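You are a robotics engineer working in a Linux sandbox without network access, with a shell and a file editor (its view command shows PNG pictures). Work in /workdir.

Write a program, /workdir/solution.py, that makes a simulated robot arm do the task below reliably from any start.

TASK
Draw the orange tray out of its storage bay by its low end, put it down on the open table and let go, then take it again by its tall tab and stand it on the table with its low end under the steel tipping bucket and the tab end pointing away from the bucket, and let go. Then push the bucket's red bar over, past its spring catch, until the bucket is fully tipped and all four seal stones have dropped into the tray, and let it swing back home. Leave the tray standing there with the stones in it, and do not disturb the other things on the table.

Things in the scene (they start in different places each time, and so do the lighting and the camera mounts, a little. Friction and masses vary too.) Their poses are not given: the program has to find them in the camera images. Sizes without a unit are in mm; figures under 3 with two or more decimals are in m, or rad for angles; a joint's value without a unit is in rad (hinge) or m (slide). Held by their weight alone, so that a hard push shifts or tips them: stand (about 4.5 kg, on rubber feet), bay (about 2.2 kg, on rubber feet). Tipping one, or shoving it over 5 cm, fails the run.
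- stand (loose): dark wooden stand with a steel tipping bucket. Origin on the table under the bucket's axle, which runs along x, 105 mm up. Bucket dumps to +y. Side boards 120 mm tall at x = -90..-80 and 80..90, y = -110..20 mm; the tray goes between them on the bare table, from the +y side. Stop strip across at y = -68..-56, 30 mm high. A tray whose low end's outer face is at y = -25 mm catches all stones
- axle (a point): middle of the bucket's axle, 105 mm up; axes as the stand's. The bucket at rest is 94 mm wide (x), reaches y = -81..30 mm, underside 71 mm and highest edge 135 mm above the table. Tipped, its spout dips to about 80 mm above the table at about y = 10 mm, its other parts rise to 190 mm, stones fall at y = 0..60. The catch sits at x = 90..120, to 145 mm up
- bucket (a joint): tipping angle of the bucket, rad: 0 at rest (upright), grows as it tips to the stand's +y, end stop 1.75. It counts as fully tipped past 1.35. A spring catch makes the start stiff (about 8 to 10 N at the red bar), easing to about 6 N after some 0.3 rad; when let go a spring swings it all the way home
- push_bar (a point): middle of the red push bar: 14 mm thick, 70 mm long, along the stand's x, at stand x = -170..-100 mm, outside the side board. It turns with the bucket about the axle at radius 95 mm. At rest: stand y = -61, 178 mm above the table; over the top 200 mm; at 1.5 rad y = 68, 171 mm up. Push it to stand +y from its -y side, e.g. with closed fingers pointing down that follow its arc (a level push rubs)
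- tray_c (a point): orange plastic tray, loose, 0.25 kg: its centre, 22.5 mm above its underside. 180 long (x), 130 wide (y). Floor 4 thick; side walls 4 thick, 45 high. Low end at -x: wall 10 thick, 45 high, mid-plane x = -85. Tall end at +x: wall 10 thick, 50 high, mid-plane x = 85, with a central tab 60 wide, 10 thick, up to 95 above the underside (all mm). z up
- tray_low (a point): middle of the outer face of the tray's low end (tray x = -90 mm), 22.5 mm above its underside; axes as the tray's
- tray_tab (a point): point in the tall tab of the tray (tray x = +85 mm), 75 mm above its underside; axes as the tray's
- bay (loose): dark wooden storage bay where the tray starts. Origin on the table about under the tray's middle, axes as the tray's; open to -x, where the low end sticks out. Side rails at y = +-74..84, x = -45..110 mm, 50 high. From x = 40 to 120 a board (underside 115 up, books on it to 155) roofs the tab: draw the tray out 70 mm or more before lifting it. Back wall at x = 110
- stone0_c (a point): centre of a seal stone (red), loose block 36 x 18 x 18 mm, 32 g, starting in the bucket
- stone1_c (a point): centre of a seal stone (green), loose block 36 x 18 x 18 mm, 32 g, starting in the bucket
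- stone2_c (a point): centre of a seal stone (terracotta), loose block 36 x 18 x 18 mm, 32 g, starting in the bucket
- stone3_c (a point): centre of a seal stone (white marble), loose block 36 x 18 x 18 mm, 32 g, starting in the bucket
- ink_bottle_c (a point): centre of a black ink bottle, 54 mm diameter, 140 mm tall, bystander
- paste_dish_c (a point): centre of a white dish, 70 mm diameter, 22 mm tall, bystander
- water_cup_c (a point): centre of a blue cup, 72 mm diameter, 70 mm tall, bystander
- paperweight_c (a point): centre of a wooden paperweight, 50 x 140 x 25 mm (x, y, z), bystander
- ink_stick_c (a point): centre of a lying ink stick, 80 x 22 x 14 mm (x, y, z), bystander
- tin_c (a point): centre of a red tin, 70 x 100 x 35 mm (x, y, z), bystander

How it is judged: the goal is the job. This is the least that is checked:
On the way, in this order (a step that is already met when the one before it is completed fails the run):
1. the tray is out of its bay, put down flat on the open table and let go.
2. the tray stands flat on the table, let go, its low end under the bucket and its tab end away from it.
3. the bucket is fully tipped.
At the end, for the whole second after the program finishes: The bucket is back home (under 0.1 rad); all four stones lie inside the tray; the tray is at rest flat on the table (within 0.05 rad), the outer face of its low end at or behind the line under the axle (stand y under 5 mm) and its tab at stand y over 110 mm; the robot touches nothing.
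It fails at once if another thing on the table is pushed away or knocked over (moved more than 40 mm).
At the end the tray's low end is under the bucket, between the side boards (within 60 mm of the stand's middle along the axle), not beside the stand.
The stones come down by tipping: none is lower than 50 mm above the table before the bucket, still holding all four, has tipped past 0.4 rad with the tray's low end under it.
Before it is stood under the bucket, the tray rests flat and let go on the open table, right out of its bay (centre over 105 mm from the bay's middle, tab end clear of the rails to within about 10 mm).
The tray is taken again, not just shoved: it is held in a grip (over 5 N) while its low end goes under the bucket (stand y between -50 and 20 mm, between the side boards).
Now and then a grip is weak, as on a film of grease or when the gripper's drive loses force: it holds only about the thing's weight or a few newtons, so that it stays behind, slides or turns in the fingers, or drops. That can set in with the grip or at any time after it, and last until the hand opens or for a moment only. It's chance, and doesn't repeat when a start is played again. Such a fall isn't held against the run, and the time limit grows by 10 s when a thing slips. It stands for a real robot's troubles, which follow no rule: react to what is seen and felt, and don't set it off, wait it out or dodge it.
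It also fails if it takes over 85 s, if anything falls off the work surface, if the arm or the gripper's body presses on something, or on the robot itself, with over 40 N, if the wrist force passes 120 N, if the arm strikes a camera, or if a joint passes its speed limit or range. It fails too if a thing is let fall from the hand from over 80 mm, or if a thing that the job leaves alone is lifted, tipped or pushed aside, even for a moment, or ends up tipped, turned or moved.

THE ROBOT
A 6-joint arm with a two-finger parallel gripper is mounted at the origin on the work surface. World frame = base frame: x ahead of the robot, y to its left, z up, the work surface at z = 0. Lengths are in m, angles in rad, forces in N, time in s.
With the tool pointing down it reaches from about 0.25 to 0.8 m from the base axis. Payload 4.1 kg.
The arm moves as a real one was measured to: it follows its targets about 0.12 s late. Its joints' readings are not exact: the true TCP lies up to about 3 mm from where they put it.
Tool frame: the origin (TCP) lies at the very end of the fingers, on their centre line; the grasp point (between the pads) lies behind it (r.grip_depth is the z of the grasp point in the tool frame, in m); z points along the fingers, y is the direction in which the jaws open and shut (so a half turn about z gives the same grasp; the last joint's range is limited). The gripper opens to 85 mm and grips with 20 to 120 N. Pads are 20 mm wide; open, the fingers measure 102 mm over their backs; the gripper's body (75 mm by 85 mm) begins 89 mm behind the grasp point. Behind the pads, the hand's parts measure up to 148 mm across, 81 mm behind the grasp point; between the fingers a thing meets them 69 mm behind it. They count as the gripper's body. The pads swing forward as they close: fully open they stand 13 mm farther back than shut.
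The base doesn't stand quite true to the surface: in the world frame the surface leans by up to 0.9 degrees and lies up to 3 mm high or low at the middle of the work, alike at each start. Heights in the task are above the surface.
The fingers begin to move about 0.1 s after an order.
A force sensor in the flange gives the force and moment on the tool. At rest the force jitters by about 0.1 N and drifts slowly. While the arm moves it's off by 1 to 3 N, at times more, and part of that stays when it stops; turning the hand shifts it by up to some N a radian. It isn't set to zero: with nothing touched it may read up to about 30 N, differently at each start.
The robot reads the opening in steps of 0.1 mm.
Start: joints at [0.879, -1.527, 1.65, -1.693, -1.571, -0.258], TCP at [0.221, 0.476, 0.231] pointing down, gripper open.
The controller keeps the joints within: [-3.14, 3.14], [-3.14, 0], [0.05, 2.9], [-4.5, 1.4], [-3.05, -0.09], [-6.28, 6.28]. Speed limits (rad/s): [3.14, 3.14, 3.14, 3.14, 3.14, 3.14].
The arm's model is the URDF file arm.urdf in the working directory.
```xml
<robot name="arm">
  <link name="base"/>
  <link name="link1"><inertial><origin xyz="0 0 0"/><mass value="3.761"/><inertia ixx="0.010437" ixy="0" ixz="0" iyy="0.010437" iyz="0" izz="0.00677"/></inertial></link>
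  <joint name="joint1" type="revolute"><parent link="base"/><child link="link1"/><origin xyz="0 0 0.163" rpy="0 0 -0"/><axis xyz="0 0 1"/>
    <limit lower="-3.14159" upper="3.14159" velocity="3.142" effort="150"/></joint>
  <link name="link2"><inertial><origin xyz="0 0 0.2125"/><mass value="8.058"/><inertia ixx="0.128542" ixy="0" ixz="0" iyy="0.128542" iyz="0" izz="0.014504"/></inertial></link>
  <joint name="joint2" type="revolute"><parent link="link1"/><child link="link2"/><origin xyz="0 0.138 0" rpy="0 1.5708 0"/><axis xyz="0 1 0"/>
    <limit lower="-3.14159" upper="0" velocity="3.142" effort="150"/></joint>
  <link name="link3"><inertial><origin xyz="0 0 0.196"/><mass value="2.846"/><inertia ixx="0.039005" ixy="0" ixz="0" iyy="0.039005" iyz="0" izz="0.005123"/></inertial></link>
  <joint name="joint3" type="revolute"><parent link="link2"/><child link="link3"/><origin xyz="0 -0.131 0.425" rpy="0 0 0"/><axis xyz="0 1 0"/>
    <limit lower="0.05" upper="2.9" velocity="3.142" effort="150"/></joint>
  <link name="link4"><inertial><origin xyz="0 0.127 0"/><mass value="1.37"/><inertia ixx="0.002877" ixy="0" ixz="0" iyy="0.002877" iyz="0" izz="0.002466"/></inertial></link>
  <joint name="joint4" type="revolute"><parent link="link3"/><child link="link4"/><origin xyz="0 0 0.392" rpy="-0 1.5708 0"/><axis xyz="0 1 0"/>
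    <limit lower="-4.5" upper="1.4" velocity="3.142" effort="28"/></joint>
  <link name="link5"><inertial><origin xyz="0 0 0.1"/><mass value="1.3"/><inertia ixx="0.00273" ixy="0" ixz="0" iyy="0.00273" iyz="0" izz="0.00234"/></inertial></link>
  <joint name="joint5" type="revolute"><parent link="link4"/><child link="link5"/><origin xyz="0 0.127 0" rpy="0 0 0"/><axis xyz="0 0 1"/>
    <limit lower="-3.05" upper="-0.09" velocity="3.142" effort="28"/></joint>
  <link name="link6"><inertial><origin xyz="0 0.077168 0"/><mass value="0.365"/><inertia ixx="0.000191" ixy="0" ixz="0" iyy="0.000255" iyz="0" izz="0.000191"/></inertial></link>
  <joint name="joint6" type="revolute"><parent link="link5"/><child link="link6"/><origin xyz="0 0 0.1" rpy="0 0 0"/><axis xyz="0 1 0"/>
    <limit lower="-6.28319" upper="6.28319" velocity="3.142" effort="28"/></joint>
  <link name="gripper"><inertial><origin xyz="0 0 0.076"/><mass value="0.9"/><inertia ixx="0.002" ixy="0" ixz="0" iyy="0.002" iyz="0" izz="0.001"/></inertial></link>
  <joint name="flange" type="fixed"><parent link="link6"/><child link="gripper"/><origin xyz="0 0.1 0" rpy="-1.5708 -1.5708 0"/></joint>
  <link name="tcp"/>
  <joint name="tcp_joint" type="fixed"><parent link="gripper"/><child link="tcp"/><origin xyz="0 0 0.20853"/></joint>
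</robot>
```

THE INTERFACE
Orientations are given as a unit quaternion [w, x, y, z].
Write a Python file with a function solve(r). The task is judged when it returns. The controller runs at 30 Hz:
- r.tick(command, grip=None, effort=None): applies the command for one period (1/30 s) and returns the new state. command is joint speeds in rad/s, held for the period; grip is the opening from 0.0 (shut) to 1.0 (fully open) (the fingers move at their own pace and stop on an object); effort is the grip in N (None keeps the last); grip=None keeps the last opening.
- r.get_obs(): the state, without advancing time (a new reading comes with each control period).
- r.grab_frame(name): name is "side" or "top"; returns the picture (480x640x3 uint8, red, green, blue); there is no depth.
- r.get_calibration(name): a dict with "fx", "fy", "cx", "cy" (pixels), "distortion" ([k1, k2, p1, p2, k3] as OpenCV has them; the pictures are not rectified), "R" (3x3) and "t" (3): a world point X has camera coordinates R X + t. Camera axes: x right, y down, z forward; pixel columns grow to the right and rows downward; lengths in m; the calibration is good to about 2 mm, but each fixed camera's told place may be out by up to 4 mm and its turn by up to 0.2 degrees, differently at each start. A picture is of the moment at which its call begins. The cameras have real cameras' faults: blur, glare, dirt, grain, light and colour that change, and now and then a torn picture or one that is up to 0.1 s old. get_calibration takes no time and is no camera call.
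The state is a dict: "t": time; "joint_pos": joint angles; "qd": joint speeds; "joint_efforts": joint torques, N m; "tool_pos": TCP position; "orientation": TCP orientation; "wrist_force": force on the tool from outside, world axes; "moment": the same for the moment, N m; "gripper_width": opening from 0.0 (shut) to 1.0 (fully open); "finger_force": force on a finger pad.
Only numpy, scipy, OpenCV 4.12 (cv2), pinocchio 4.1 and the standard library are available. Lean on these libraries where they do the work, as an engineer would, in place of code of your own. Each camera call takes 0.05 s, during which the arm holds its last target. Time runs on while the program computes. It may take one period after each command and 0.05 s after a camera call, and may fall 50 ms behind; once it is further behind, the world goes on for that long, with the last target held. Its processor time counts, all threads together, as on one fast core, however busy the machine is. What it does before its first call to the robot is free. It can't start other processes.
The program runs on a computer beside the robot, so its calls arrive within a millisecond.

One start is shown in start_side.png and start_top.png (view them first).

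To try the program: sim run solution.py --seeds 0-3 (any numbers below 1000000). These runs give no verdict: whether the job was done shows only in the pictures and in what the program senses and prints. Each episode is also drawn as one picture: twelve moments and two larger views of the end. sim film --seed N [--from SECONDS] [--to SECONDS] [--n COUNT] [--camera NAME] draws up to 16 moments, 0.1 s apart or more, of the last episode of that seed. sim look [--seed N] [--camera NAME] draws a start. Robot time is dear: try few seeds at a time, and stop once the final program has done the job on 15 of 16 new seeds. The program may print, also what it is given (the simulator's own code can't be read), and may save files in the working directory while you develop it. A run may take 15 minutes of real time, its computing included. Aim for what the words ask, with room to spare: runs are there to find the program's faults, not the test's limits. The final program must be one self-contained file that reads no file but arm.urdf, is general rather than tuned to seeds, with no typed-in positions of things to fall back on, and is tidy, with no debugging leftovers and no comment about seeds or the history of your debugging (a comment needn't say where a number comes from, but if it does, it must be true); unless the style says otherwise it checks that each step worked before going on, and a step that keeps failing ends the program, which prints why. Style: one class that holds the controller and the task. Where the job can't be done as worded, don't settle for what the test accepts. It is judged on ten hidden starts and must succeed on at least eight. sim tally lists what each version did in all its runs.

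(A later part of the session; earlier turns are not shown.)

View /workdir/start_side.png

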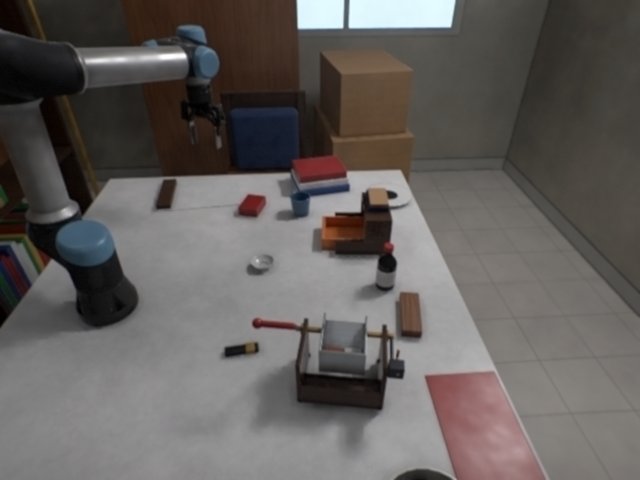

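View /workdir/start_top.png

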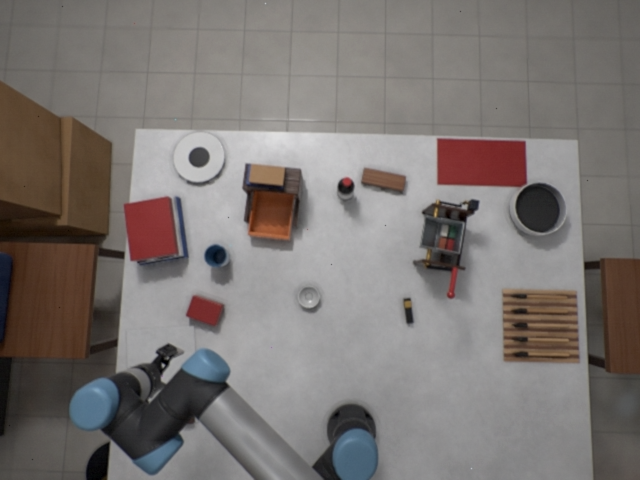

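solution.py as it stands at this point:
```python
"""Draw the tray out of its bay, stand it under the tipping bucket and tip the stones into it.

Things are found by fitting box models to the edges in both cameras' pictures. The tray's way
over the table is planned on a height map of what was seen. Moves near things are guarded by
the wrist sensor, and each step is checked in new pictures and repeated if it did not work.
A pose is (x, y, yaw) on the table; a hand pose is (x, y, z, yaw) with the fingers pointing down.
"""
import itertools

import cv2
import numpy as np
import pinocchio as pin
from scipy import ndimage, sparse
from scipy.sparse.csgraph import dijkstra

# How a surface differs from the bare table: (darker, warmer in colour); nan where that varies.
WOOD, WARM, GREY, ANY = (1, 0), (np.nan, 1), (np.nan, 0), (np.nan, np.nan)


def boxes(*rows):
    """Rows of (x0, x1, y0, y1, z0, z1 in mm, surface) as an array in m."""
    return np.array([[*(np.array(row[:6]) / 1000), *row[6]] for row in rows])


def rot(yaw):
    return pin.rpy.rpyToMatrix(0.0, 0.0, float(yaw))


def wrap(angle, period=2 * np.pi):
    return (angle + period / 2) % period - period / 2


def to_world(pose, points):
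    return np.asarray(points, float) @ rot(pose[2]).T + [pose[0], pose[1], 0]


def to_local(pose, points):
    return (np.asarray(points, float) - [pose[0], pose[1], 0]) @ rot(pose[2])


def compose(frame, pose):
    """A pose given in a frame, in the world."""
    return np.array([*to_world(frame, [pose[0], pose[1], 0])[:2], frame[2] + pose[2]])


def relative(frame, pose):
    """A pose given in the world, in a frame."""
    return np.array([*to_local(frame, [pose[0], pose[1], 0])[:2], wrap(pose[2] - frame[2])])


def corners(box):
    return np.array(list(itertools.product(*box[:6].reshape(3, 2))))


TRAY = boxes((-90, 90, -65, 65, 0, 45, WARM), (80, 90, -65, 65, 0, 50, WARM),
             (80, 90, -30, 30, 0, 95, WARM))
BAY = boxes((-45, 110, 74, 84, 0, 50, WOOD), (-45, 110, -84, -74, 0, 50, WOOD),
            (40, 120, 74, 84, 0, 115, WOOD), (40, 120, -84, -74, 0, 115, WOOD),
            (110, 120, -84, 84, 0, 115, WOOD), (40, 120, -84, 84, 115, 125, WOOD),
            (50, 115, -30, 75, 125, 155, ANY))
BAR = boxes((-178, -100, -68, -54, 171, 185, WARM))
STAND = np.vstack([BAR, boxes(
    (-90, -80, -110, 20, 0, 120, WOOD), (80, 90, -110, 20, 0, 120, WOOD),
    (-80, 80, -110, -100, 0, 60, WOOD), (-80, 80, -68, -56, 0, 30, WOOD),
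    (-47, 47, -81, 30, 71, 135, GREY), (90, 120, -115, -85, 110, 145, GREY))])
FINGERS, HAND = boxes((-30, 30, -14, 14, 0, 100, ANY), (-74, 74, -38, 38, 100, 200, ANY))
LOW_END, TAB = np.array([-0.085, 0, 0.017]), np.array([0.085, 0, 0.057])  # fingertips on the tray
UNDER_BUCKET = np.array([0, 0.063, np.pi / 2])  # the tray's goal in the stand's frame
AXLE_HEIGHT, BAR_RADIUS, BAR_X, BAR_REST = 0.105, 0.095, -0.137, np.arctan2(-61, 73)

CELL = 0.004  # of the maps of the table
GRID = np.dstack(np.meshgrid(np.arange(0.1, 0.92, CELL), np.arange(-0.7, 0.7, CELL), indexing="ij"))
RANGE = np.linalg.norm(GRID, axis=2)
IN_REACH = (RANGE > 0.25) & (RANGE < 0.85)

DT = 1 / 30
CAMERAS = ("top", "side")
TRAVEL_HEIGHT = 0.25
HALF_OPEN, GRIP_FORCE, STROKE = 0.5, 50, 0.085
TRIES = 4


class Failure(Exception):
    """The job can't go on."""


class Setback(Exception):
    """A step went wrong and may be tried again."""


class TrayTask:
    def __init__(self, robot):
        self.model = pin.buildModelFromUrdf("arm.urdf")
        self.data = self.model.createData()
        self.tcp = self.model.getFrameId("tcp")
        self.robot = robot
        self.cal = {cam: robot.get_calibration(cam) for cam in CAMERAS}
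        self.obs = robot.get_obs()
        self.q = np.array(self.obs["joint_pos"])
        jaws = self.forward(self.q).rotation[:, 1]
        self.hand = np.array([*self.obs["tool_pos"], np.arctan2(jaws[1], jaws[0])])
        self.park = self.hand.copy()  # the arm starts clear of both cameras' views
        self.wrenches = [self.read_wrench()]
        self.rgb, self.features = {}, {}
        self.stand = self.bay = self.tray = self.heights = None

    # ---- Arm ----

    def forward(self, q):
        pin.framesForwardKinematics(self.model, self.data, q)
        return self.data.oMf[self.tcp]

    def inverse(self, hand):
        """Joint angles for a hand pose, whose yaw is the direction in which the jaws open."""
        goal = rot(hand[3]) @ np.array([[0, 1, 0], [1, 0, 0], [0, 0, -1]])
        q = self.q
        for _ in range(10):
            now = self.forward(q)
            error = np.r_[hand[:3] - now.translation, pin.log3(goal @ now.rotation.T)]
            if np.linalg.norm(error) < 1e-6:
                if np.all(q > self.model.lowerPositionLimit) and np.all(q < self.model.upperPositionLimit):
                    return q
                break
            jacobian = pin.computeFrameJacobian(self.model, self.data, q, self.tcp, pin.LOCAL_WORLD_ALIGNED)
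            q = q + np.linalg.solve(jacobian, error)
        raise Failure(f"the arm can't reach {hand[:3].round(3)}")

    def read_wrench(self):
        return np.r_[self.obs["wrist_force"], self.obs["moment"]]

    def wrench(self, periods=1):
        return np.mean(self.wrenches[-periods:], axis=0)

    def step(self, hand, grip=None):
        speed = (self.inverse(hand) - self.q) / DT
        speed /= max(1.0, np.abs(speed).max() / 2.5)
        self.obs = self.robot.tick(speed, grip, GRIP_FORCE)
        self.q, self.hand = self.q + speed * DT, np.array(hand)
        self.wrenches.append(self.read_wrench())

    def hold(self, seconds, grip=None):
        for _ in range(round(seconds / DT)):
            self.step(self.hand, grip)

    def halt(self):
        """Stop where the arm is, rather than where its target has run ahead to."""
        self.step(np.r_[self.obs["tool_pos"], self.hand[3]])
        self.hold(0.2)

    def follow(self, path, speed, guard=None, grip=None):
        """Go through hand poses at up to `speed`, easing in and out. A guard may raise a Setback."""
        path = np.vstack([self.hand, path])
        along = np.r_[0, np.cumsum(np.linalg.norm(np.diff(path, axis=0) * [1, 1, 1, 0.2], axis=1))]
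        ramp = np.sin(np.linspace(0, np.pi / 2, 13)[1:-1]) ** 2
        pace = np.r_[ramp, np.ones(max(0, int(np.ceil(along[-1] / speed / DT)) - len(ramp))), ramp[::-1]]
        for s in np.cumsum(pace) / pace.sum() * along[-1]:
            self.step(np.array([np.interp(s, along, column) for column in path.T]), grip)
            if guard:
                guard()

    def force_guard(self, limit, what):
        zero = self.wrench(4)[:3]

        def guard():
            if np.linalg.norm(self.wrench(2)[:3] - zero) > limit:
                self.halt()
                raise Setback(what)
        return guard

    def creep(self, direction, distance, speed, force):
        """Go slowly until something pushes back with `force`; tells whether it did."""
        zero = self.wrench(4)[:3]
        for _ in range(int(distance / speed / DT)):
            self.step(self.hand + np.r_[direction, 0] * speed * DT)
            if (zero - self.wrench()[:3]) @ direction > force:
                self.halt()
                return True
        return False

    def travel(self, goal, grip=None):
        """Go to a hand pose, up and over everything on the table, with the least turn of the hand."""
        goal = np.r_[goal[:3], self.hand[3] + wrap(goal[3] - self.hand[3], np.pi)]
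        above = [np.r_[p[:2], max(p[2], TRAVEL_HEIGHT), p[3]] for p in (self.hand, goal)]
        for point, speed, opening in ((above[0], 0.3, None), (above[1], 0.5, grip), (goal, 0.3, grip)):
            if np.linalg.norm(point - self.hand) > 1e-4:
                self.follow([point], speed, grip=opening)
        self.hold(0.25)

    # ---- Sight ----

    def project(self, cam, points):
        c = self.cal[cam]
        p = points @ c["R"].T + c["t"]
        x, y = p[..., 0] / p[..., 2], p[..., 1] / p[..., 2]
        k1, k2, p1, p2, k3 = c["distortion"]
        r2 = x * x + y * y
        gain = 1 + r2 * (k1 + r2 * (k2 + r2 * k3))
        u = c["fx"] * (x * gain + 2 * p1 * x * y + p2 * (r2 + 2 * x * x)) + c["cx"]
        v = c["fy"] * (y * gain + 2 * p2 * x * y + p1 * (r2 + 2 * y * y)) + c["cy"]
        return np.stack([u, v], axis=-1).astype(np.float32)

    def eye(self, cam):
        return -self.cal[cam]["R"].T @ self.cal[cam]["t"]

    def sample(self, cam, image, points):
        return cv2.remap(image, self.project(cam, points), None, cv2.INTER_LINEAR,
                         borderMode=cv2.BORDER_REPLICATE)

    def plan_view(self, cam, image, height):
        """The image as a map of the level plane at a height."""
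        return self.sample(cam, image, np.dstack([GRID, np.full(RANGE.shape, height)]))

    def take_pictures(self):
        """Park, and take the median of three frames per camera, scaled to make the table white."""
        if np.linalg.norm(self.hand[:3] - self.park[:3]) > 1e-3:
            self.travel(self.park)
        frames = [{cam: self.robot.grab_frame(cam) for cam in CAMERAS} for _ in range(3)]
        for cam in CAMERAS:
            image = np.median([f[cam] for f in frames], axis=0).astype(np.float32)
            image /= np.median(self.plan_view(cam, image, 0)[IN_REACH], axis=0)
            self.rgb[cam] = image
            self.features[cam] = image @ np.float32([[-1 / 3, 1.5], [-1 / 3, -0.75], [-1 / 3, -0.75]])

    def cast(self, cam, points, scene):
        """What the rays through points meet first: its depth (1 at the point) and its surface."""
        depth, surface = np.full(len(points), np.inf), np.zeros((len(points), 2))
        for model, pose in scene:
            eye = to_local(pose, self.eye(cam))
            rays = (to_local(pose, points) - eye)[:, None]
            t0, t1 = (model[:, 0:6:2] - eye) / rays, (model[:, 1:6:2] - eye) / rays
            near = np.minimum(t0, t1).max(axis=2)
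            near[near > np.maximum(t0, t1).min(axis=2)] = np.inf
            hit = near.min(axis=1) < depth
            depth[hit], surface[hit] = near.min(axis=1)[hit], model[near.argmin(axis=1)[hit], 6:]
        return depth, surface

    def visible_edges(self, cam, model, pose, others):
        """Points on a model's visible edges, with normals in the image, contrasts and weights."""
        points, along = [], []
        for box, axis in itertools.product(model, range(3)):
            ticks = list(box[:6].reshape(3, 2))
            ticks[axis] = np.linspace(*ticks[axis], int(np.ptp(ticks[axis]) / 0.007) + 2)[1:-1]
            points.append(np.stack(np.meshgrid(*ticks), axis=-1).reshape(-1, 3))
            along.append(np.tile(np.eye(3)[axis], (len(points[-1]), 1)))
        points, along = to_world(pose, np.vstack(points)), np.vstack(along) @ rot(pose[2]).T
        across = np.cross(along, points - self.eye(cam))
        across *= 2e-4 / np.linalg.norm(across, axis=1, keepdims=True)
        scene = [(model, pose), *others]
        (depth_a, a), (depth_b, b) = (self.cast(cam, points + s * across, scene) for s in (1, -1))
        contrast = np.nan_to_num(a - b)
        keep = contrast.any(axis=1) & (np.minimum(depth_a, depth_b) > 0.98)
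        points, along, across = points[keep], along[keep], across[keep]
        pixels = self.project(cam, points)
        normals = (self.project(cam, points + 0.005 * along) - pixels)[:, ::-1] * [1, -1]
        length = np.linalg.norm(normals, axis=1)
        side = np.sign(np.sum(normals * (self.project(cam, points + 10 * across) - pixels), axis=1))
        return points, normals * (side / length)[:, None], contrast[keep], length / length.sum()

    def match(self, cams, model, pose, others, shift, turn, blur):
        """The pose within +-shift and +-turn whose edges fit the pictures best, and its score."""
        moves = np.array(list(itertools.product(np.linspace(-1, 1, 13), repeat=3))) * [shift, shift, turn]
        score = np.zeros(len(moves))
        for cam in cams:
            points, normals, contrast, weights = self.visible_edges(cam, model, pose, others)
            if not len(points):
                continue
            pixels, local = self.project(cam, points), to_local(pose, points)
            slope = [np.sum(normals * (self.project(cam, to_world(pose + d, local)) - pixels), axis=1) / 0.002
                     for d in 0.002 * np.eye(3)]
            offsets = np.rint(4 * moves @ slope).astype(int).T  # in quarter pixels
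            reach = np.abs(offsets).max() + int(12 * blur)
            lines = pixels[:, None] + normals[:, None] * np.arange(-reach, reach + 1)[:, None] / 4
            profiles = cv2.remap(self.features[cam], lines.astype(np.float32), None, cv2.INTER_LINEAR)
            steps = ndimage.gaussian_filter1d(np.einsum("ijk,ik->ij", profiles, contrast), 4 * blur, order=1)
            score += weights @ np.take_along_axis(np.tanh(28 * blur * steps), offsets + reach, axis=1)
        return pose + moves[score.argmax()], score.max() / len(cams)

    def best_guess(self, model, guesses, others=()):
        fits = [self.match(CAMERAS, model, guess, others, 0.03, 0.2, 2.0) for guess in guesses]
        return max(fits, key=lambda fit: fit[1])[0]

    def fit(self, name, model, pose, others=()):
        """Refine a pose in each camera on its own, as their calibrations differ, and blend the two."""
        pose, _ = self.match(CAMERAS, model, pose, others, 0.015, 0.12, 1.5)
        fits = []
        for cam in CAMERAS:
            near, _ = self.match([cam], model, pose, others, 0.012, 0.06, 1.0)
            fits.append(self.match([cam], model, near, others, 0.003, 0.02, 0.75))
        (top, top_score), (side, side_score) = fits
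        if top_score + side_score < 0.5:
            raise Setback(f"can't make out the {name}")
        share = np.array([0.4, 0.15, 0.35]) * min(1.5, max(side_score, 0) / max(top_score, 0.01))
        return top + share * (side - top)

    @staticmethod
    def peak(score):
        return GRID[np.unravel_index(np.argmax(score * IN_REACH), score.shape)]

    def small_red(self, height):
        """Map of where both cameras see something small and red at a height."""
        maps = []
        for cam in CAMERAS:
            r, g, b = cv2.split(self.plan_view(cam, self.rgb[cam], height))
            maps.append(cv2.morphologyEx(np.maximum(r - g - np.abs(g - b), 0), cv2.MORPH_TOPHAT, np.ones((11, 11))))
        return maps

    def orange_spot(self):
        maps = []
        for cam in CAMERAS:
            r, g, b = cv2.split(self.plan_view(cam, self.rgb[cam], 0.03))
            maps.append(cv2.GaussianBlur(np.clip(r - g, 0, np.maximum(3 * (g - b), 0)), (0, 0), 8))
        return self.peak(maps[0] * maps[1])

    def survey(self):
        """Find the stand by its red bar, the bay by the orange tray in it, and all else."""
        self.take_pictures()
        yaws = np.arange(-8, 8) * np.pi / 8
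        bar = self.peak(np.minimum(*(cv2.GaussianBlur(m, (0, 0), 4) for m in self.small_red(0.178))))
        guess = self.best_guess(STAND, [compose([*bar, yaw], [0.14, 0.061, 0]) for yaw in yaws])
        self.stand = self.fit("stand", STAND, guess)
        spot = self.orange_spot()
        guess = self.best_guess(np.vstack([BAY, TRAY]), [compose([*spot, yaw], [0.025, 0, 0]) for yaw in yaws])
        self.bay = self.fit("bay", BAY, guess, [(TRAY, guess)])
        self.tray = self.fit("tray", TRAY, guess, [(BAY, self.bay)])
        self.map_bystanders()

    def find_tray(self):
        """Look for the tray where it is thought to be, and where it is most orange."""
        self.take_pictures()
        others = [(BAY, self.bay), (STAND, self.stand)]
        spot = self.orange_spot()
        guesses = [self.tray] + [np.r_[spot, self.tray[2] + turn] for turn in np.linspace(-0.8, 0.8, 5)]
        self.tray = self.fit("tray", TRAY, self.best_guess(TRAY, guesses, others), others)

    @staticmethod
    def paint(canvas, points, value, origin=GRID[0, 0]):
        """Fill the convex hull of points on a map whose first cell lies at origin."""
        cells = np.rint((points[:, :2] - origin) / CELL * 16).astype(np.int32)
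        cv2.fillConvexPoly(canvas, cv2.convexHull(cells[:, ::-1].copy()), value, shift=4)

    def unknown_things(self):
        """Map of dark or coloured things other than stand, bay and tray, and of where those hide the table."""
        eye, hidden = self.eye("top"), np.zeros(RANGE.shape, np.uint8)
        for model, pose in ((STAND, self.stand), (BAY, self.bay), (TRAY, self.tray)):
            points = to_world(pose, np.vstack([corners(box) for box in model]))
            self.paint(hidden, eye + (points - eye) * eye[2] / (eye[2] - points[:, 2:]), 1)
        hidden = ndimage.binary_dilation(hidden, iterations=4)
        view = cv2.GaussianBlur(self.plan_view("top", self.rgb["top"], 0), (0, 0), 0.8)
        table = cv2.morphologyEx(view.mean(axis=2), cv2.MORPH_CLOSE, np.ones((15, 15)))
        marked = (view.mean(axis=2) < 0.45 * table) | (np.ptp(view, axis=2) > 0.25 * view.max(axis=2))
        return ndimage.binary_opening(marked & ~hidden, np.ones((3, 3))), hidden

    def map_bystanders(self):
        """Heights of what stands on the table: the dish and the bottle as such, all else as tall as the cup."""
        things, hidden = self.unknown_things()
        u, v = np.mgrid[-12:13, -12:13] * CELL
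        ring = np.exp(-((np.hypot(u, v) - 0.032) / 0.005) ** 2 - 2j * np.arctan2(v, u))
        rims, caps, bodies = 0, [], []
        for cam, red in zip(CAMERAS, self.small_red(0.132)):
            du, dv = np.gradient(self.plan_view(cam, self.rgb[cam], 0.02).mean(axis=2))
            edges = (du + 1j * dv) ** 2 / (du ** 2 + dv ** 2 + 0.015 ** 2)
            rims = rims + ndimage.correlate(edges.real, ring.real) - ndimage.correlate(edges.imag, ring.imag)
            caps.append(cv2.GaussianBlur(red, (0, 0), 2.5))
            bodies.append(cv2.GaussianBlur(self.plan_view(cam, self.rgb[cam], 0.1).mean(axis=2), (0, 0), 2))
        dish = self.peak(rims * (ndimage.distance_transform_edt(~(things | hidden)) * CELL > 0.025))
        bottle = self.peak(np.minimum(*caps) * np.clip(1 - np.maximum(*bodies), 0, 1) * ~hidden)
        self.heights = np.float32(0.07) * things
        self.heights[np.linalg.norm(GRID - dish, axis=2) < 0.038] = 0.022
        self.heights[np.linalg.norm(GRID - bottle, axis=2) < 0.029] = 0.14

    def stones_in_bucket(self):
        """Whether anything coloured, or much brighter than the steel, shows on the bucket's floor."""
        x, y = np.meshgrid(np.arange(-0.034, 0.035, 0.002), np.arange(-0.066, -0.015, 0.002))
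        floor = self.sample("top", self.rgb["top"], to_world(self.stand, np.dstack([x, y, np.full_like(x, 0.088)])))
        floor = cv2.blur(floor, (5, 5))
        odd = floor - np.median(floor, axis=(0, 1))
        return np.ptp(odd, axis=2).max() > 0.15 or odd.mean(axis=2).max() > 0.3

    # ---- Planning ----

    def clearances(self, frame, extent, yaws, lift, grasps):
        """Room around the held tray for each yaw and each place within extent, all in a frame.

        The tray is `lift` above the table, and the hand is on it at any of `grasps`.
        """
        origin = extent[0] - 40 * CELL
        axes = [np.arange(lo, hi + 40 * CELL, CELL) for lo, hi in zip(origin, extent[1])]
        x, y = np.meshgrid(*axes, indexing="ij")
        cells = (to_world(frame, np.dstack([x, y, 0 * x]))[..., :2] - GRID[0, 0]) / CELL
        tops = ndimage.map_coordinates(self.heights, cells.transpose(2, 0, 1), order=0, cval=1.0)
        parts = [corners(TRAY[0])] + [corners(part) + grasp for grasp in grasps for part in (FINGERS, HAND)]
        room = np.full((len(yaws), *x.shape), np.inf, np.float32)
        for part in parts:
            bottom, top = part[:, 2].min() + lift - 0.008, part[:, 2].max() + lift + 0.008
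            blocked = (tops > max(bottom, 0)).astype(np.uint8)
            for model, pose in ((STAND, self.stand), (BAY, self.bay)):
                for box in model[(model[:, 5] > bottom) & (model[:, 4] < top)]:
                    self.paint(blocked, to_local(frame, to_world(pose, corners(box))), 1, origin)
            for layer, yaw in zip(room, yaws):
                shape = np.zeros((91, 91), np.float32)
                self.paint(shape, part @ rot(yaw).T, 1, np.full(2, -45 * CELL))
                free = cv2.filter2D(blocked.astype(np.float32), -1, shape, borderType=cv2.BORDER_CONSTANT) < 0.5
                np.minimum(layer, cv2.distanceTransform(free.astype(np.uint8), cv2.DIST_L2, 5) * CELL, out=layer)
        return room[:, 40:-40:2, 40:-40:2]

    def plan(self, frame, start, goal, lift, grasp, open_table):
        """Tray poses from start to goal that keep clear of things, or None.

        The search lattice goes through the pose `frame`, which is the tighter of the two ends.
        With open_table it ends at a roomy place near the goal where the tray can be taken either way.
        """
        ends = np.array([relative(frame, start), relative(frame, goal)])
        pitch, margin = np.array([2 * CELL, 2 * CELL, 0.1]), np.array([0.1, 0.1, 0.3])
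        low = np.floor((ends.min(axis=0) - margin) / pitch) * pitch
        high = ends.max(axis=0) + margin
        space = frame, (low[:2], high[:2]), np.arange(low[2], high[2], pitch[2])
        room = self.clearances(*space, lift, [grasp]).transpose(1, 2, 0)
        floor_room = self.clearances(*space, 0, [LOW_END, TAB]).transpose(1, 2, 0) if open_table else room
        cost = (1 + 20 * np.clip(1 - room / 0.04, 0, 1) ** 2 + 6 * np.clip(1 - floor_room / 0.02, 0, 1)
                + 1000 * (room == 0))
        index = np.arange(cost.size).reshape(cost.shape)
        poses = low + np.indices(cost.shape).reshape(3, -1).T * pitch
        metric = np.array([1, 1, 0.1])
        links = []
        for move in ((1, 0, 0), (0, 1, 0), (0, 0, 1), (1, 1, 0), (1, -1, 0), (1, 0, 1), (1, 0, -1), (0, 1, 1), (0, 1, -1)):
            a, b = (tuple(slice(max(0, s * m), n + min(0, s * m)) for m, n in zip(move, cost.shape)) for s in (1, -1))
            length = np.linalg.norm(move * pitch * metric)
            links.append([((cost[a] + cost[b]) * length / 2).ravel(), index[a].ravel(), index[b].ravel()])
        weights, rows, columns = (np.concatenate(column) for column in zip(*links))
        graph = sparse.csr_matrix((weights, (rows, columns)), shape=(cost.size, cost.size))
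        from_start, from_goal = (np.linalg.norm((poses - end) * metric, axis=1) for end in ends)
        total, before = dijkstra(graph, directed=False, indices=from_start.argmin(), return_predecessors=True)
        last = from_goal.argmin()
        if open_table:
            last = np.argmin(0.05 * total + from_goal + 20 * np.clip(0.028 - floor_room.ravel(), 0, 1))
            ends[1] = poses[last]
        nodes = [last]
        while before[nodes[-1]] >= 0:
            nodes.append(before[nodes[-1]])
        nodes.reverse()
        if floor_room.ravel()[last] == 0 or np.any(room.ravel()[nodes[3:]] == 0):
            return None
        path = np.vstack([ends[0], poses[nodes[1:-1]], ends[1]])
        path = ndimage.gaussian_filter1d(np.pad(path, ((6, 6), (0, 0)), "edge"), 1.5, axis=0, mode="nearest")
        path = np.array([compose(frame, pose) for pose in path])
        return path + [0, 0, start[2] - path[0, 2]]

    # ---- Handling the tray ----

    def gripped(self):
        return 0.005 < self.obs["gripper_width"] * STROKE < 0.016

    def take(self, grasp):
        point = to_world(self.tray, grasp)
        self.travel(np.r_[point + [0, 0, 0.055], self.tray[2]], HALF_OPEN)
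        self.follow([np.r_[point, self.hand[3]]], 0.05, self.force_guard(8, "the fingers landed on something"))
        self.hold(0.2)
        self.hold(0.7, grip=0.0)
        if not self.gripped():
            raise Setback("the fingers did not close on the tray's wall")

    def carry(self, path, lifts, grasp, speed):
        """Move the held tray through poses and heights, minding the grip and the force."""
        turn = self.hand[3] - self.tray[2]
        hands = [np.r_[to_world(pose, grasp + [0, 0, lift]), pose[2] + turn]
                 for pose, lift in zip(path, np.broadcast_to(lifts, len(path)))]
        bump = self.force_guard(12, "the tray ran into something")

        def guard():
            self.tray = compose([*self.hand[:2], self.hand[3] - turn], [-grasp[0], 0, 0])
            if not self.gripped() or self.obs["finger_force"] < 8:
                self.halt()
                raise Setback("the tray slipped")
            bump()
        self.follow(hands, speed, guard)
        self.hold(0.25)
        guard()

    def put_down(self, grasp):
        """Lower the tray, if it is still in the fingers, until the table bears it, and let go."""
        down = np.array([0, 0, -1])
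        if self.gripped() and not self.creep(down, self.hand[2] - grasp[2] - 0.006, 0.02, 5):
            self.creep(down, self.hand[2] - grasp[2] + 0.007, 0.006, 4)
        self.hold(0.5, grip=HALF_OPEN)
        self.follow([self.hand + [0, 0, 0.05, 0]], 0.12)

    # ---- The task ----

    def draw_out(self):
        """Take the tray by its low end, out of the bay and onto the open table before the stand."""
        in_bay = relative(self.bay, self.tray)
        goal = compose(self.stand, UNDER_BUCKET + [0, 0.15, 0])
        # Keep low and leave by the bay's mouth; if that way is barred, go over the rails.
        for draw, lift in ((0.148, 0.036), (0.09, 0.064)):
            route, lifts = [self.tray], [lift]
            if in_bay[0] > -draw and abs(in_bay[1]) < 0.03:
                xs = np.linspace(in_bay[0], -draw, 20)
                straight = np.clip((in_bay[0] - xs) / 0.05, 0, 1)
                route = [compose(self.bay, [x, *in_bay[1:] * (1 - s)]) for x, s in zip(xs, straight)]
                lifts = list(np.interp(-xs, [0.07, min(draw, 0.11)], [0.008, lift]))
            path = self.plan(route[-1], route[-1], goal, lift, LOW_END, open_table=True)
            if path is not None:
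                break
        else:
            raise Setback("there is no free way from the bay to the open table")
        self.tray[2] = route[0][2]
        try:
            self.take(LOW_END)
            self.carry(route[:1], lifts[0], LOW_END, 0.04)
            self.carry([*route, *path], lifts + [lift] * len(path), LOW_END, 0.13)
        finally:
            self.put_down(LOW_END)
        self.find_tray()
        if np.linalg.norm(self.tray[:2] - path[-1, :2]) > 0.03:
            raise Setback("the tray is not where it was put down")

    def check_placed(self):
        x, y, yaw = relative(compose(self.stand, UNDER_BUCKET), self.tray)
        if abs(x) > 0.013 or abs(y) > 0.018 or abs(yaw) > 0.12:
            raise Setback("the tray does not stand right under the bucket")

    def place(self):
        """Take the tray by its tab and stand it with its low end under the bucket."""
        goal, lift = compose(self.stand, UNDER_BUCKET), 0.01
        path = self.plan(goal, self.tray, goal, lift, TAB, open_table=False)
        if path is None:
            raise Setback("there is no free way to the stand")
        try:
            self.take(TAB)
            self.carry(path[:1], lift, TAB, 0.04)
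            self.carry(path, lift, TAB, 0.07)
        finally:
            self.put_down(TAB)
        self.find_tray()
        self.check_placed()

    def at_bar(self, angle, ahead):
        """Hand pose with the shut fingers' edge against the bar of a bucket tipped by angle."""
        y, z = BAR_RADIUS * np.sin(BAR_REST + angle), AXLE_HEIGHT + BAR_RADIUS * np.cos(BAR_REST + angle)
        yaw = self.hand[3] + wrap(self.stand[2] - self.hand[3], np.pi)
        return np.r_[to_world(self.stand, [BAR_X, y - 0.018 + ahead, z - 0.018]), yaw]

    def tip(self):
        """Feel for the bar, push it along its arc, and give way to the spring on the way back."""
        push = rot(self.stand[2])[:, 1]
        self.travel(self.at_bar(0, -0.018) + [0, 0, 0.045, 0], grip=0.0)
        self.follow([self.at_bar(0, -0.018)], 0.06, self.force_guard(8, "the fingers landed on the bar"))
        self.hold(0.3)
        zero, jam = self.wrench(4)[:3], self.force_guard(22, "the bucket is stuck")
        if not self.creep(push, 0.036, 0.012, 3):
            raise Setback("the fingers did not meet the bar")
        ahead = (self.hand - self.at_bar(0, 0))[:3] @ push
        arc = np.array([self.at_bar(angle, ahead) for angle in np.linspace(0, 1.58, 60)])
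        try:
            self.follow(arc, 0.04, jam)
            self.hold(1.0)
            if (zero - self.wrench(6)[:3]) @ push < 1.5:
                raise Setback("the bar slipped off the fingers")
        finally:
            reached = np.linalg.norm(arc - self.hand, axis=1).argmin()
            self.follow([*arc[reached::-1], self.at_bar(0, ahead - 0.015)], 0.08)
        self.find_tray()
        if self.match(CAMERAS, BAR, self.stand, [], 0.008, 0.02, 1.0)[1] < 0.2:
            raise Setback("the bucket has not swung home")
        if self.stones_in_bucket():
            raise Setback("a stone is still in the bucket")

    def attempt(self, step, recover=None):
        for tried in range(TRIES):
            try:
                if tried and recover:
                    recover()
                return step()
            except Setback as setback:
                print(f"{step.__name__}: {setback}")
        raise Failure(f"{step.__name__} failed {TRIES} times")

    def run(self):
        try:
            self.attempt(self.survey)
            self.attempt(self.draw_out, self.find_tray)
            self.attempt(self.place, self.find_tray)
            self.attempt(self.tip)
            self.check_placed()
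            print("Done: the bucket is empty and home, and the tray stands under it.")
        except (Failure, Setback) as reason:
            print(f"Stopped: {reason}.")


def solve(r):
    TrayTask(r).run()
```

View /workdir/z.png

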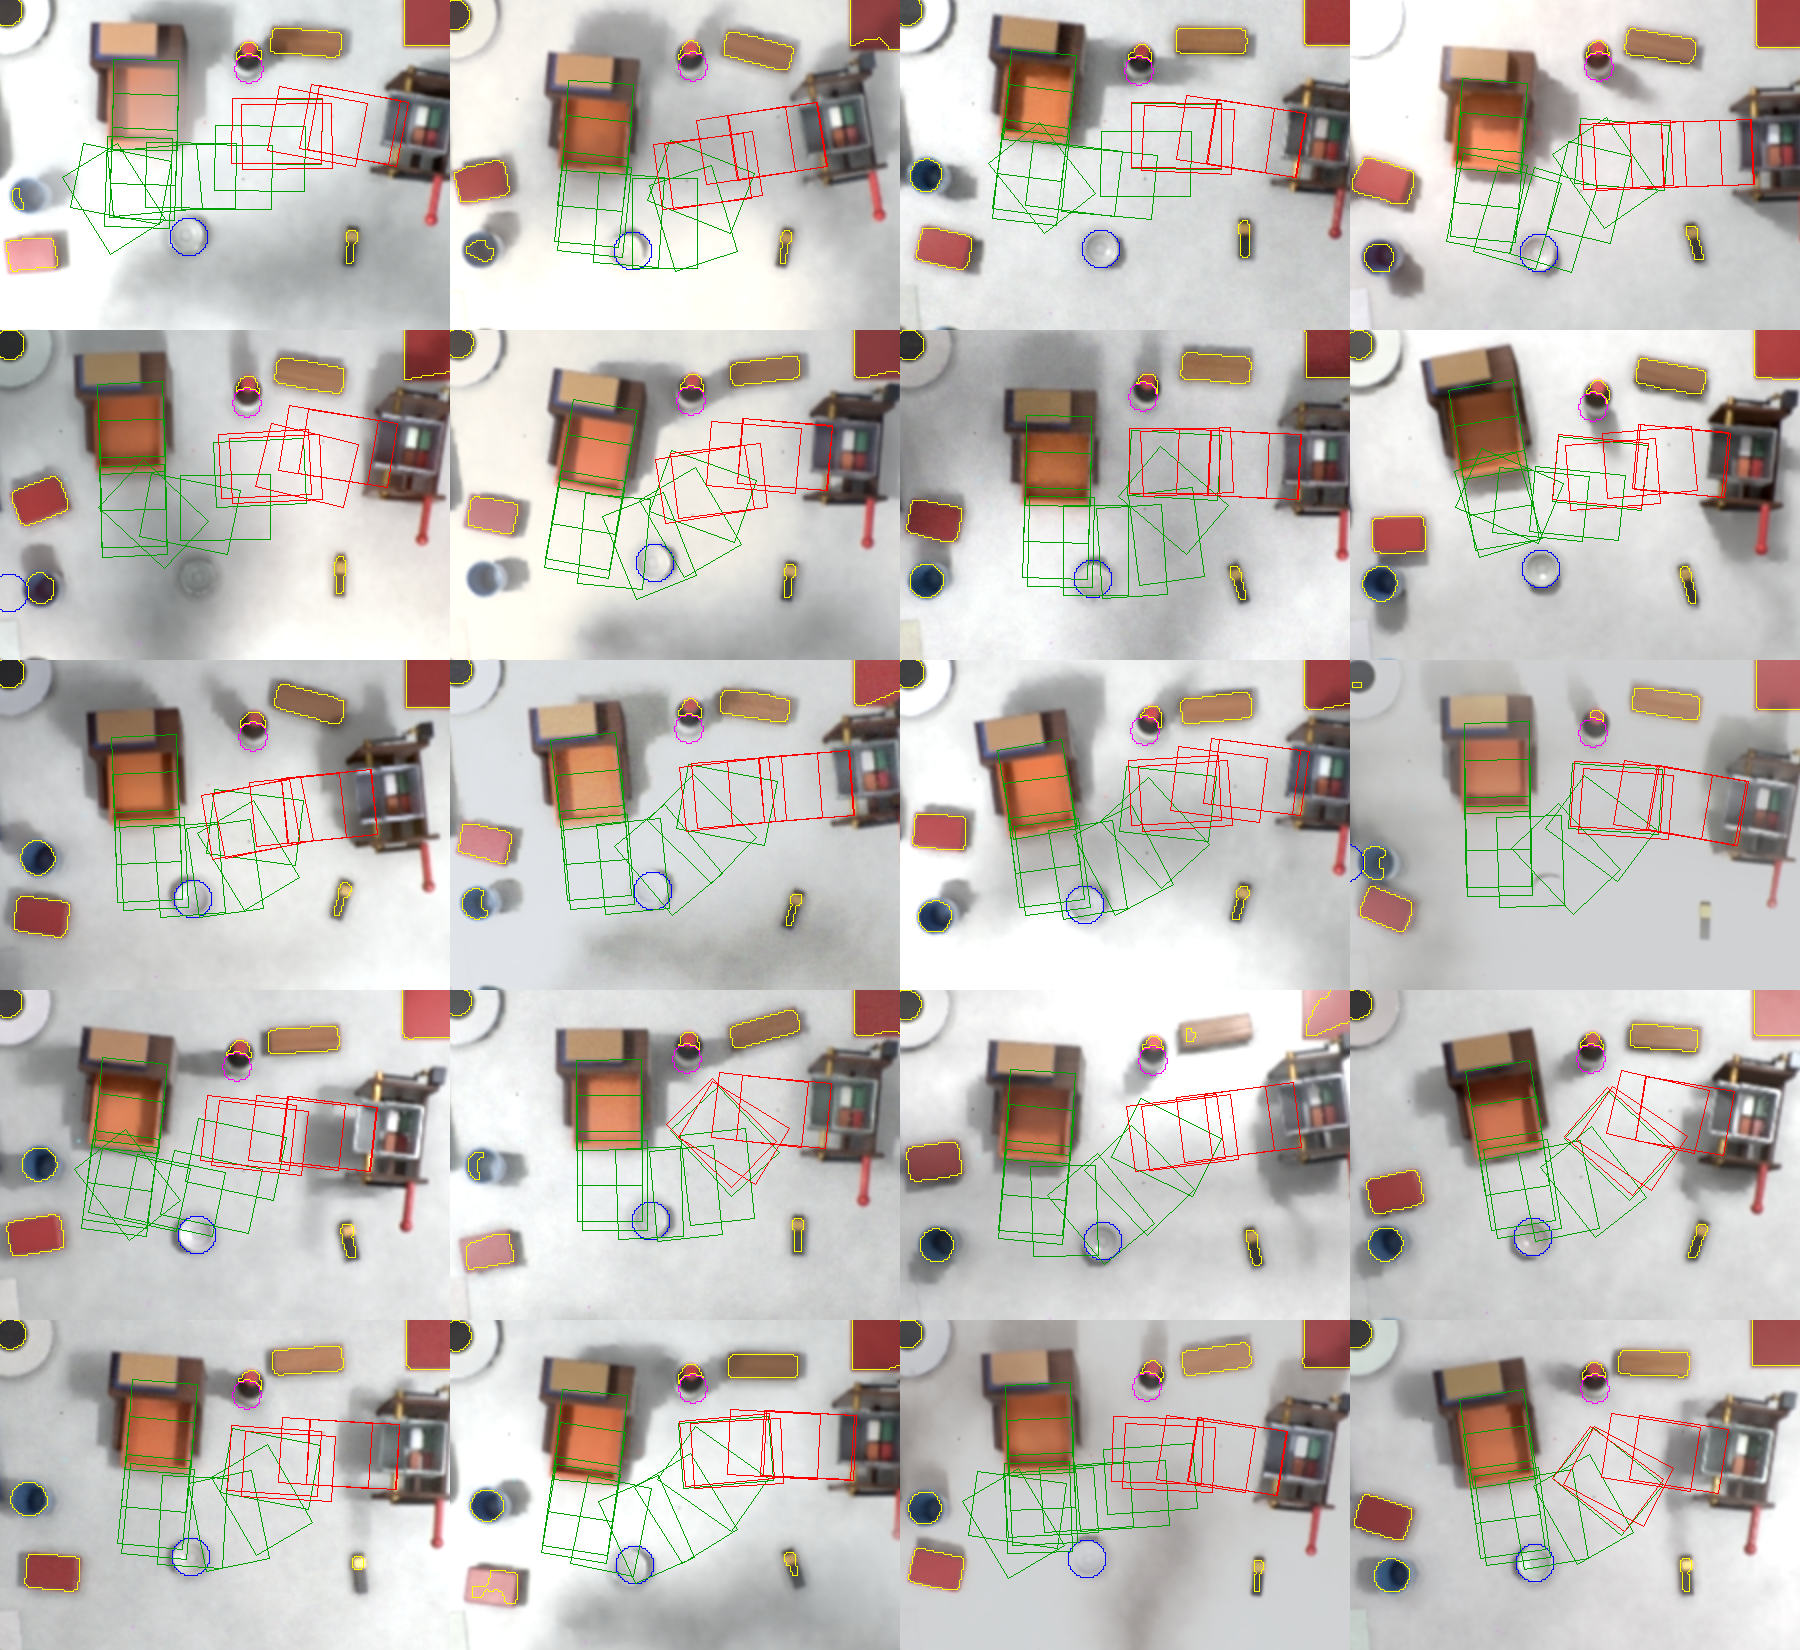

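```bash
cd /workdir; python - <<'E'
s=open('solution.py').read()
s=s.replace("""        table = cv2.morphologyEx(view.mean(axis=2), cv2.MORPH_CLOSE, np.ones((15, 15)))
        marked = (view.mean(axis=2) < 0.45 * table) | (np.ptp(view, axis=2) > 0.25 * view.max(axis=2))
""","""        table = cv2.morphologyEx(view.mean(axis=2), cv2.MORPH_CLOSE, np.ones((15, 15)))
        tint = view / view.mean(axis=2, keepdims=True)
        marked = (view.mean(axis=2) < 0.5 * table) | (np.ptp(tint, axis=2) > 0.16)
""")
s=s.replace("CELL > 0.025))","CELL > 0.045))")
open('solution.py','w').write(s)
E
OMP_NUM_THREADS=1 python tp.py | cut -c1-100
cat > wrap.txt <<'E'


import pickle, time
class Rec:
    def __init__(s,r): s.r=r; s.log=[]; s.frames=[]; s.ev=[]
    def __getattr__(s,n): return getattr(s.r,n)
    def tick(s,*a):
        o=s.r.tick(*a); s.log.append(o); return o
    def grab_frame(s,n):
        f=s.r.grab_frame(n); s.frames.append((n,f)); return f
def solve(r):
    np.set_printoptions(precision=4,suppress=True)
    rec=Rec(r); T=TrayTask(rec)
    def hook(name):
        f=getattr(T,name)
        def g(*a,**k):
            t0=T.obs['t']; before=None if T.tray is None else T.tray.copy()
            try:
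                out=f(*a,**k); return out
            finally:
                rec.ev.append((name,t0,T.obs['t'],T.tray,T.stand,T.bay))
                if name=='find_tray': print('%.1f look: off mm'%T.obs['t'],(1000*relative(before,T.tray)).round(1),'goal',(1000*relative(compose(T.stand,UNDER_BUCKET),T.tray)).round(1))
        g.__name__=name; setattr(T,name,g)
    for n in 'survey find_tray take carry put_down creep tip'.split(): hook(n)
    try: T.run()
    finally:
        f=f'data/run_{time.time_ns()}.pkl'; print(f)
        pickle.dump(dict(log=rec.log,frames=rec.frames,ev=rec.ev,cal=T.cal,heights=T.heights),open(f,'wb'))
E
cat > go.sh <<'E'
cat solution.py wrap.txt > dev.py; sim run dev.py --seeds $1 | tee out.txt
awk '/^seed .*: /{s=$2;sub(":","",s)} /data\/run_/{print "mv",$1,"data/r" s ".pkl"}' out.txt | sh
E
sh go.sh 1
```

View /workdir/z.png

```text
0 1.1 0.4 0.1 [ 0.617 -0.238 -0.185] [ 0.672  0.248 -0.038] [-0.04   0.22   1.747] [np.float64(0.008
1 1.0 0.4 0.0 [ 0.608 -0.177  0.152] [ 0.62   0.243 -0.105] [-0.037  0.22   1.543] [np.float64(0.008
2 1.0 0.4 0.1 [ 0.593 -0.237 -0.153] [ 0.682  0.26  -0.133] [-0.018  0.224  1.719] [np.float64(0.008
3 1.0 0.4 0.0 [ 0.576 -0.239  0.039] [ 0.63   0.253 -0.09 ] [0.003 0.225 1.571] [np.float64(0.008), 
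4 1.0 0.4 0.1 [ 0.634 -0.219 -0.158] [0.675 0.275 0.016] [-0.058  0.222  1.773] [np.float64(0.008), 
5 1.1 0.4 0.1 [ 0.625 -0.194 -0.081] [ 0.638  0.245 -0.175] [-0.072  0.218  1.806] [np.float64(0.008
6 1.0 0.4 0.0 [ 0.607 -0.233 -0.05 ] [ 0.613  0.223 -0.029] [0.001 0.224 1.621] [np.float64(0.008), 
7 1.0 0.3 0.1 [ 0.612 -0.188 -0.098] [0.676 0.264 0.17 ] [-0.037  0.225  1.568] [np.float64(0.008), 
8 1.0 0.4 0.0 [ 0.593 -0.182  0.101] [0.628 0.249 0.043] [-0.009  0.222  1.643] [np.float64(0.008), 
9 1.0 0.4 0.0 [ 0.632 -0.237  0.084] [0.633 0.26  0.082] [-0.002  0.223  1.598] [np.float64(0.008), 
10 1.0 0.4 0.1 [ 0.636 -0.243 -0.13 ] [0.621 0.265 0.126] [-0.047  0.229  1.756] [np.float64(0.008),
11 0.9 0.3 0.0 [ 0.578 -0.219 -0.176] [0.656 0.246 0.014] [-0.011  0.226  1.69 ] [np.float64(0.008),
12 1.0 0.4 0.0 [ 0.584 -0.181 -0.117] [ 0.64   0.279 -0.14 ] [-0.016  0.224  1.577] [np.float64(0.00
13 1.0 0.4 0.1 [ 0.63  -0.19  -0.093] [ 0.646  0.22  -0.001] [-0.054  0.183  0.892] [np.float64(0.00
14 1.0 0.5 0.0 [ 0.626 -0.229  0.126] [ 0.623  0.258 -0.09 ] [-0.004  0.219  1.584] [np.float64(0.00
15 0.9 0.3 0.1 [ 0.618 -0.192 -0.169] [0.636 0.228 0.153] [-0.072  0.184  1.022] [np.float64(0.008),
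16 1.0 0.4 0.0 [ 0.607 -0.229 -0.059] [ 0.655  0.218 -0.093] [-0.023  0.219  1.566] [np.float64(0.00
17 0.9 0.4 0.1 [ 0.626 -0.242 -0.052] [ 0.647  0.257 -0.144] [-0.018  0.228  1.708] [np.float64(0.00
18 0.9 0.3 0.0 [ 0.597 -0.198 -0.15 ] [0.662 0.259 0.037] [-0.012  0.224  1.687] [np.float64(0.008),
19 0.9 0.3 0.1 [ 0.601 -0.18  -0.157] [0.64  0.246 0.137] [-0.07   0.197  1.093] [np.float64(0.008),
seed 1: ran (58.56 s, 1.79 s of it while the program computed)
  peaks (forces smoothed over 0.04 s; joint_speed as a share of its limit): {'wrist_N': 14.27, 'joint_speed': 0.55}
  printed:
    22.2 look: off mm [ 8.7 -4.  -2.5] goal [166.   33.1 -30.2]
    38.6 look: off mm [ 5.1  0.  -6.5] goal [ 5.1  0.  -6.5]
    56.8 look: off mm [0.1 0.3 8.7] goal [5.2 0.4 2.2]
    Done: the bucket is empty and home, and the tray stands under it.
    data/run_1799228111696170160.pkl
seed 1 drawn, picture: /workdir/pics/film_22_1.png
1 run
```

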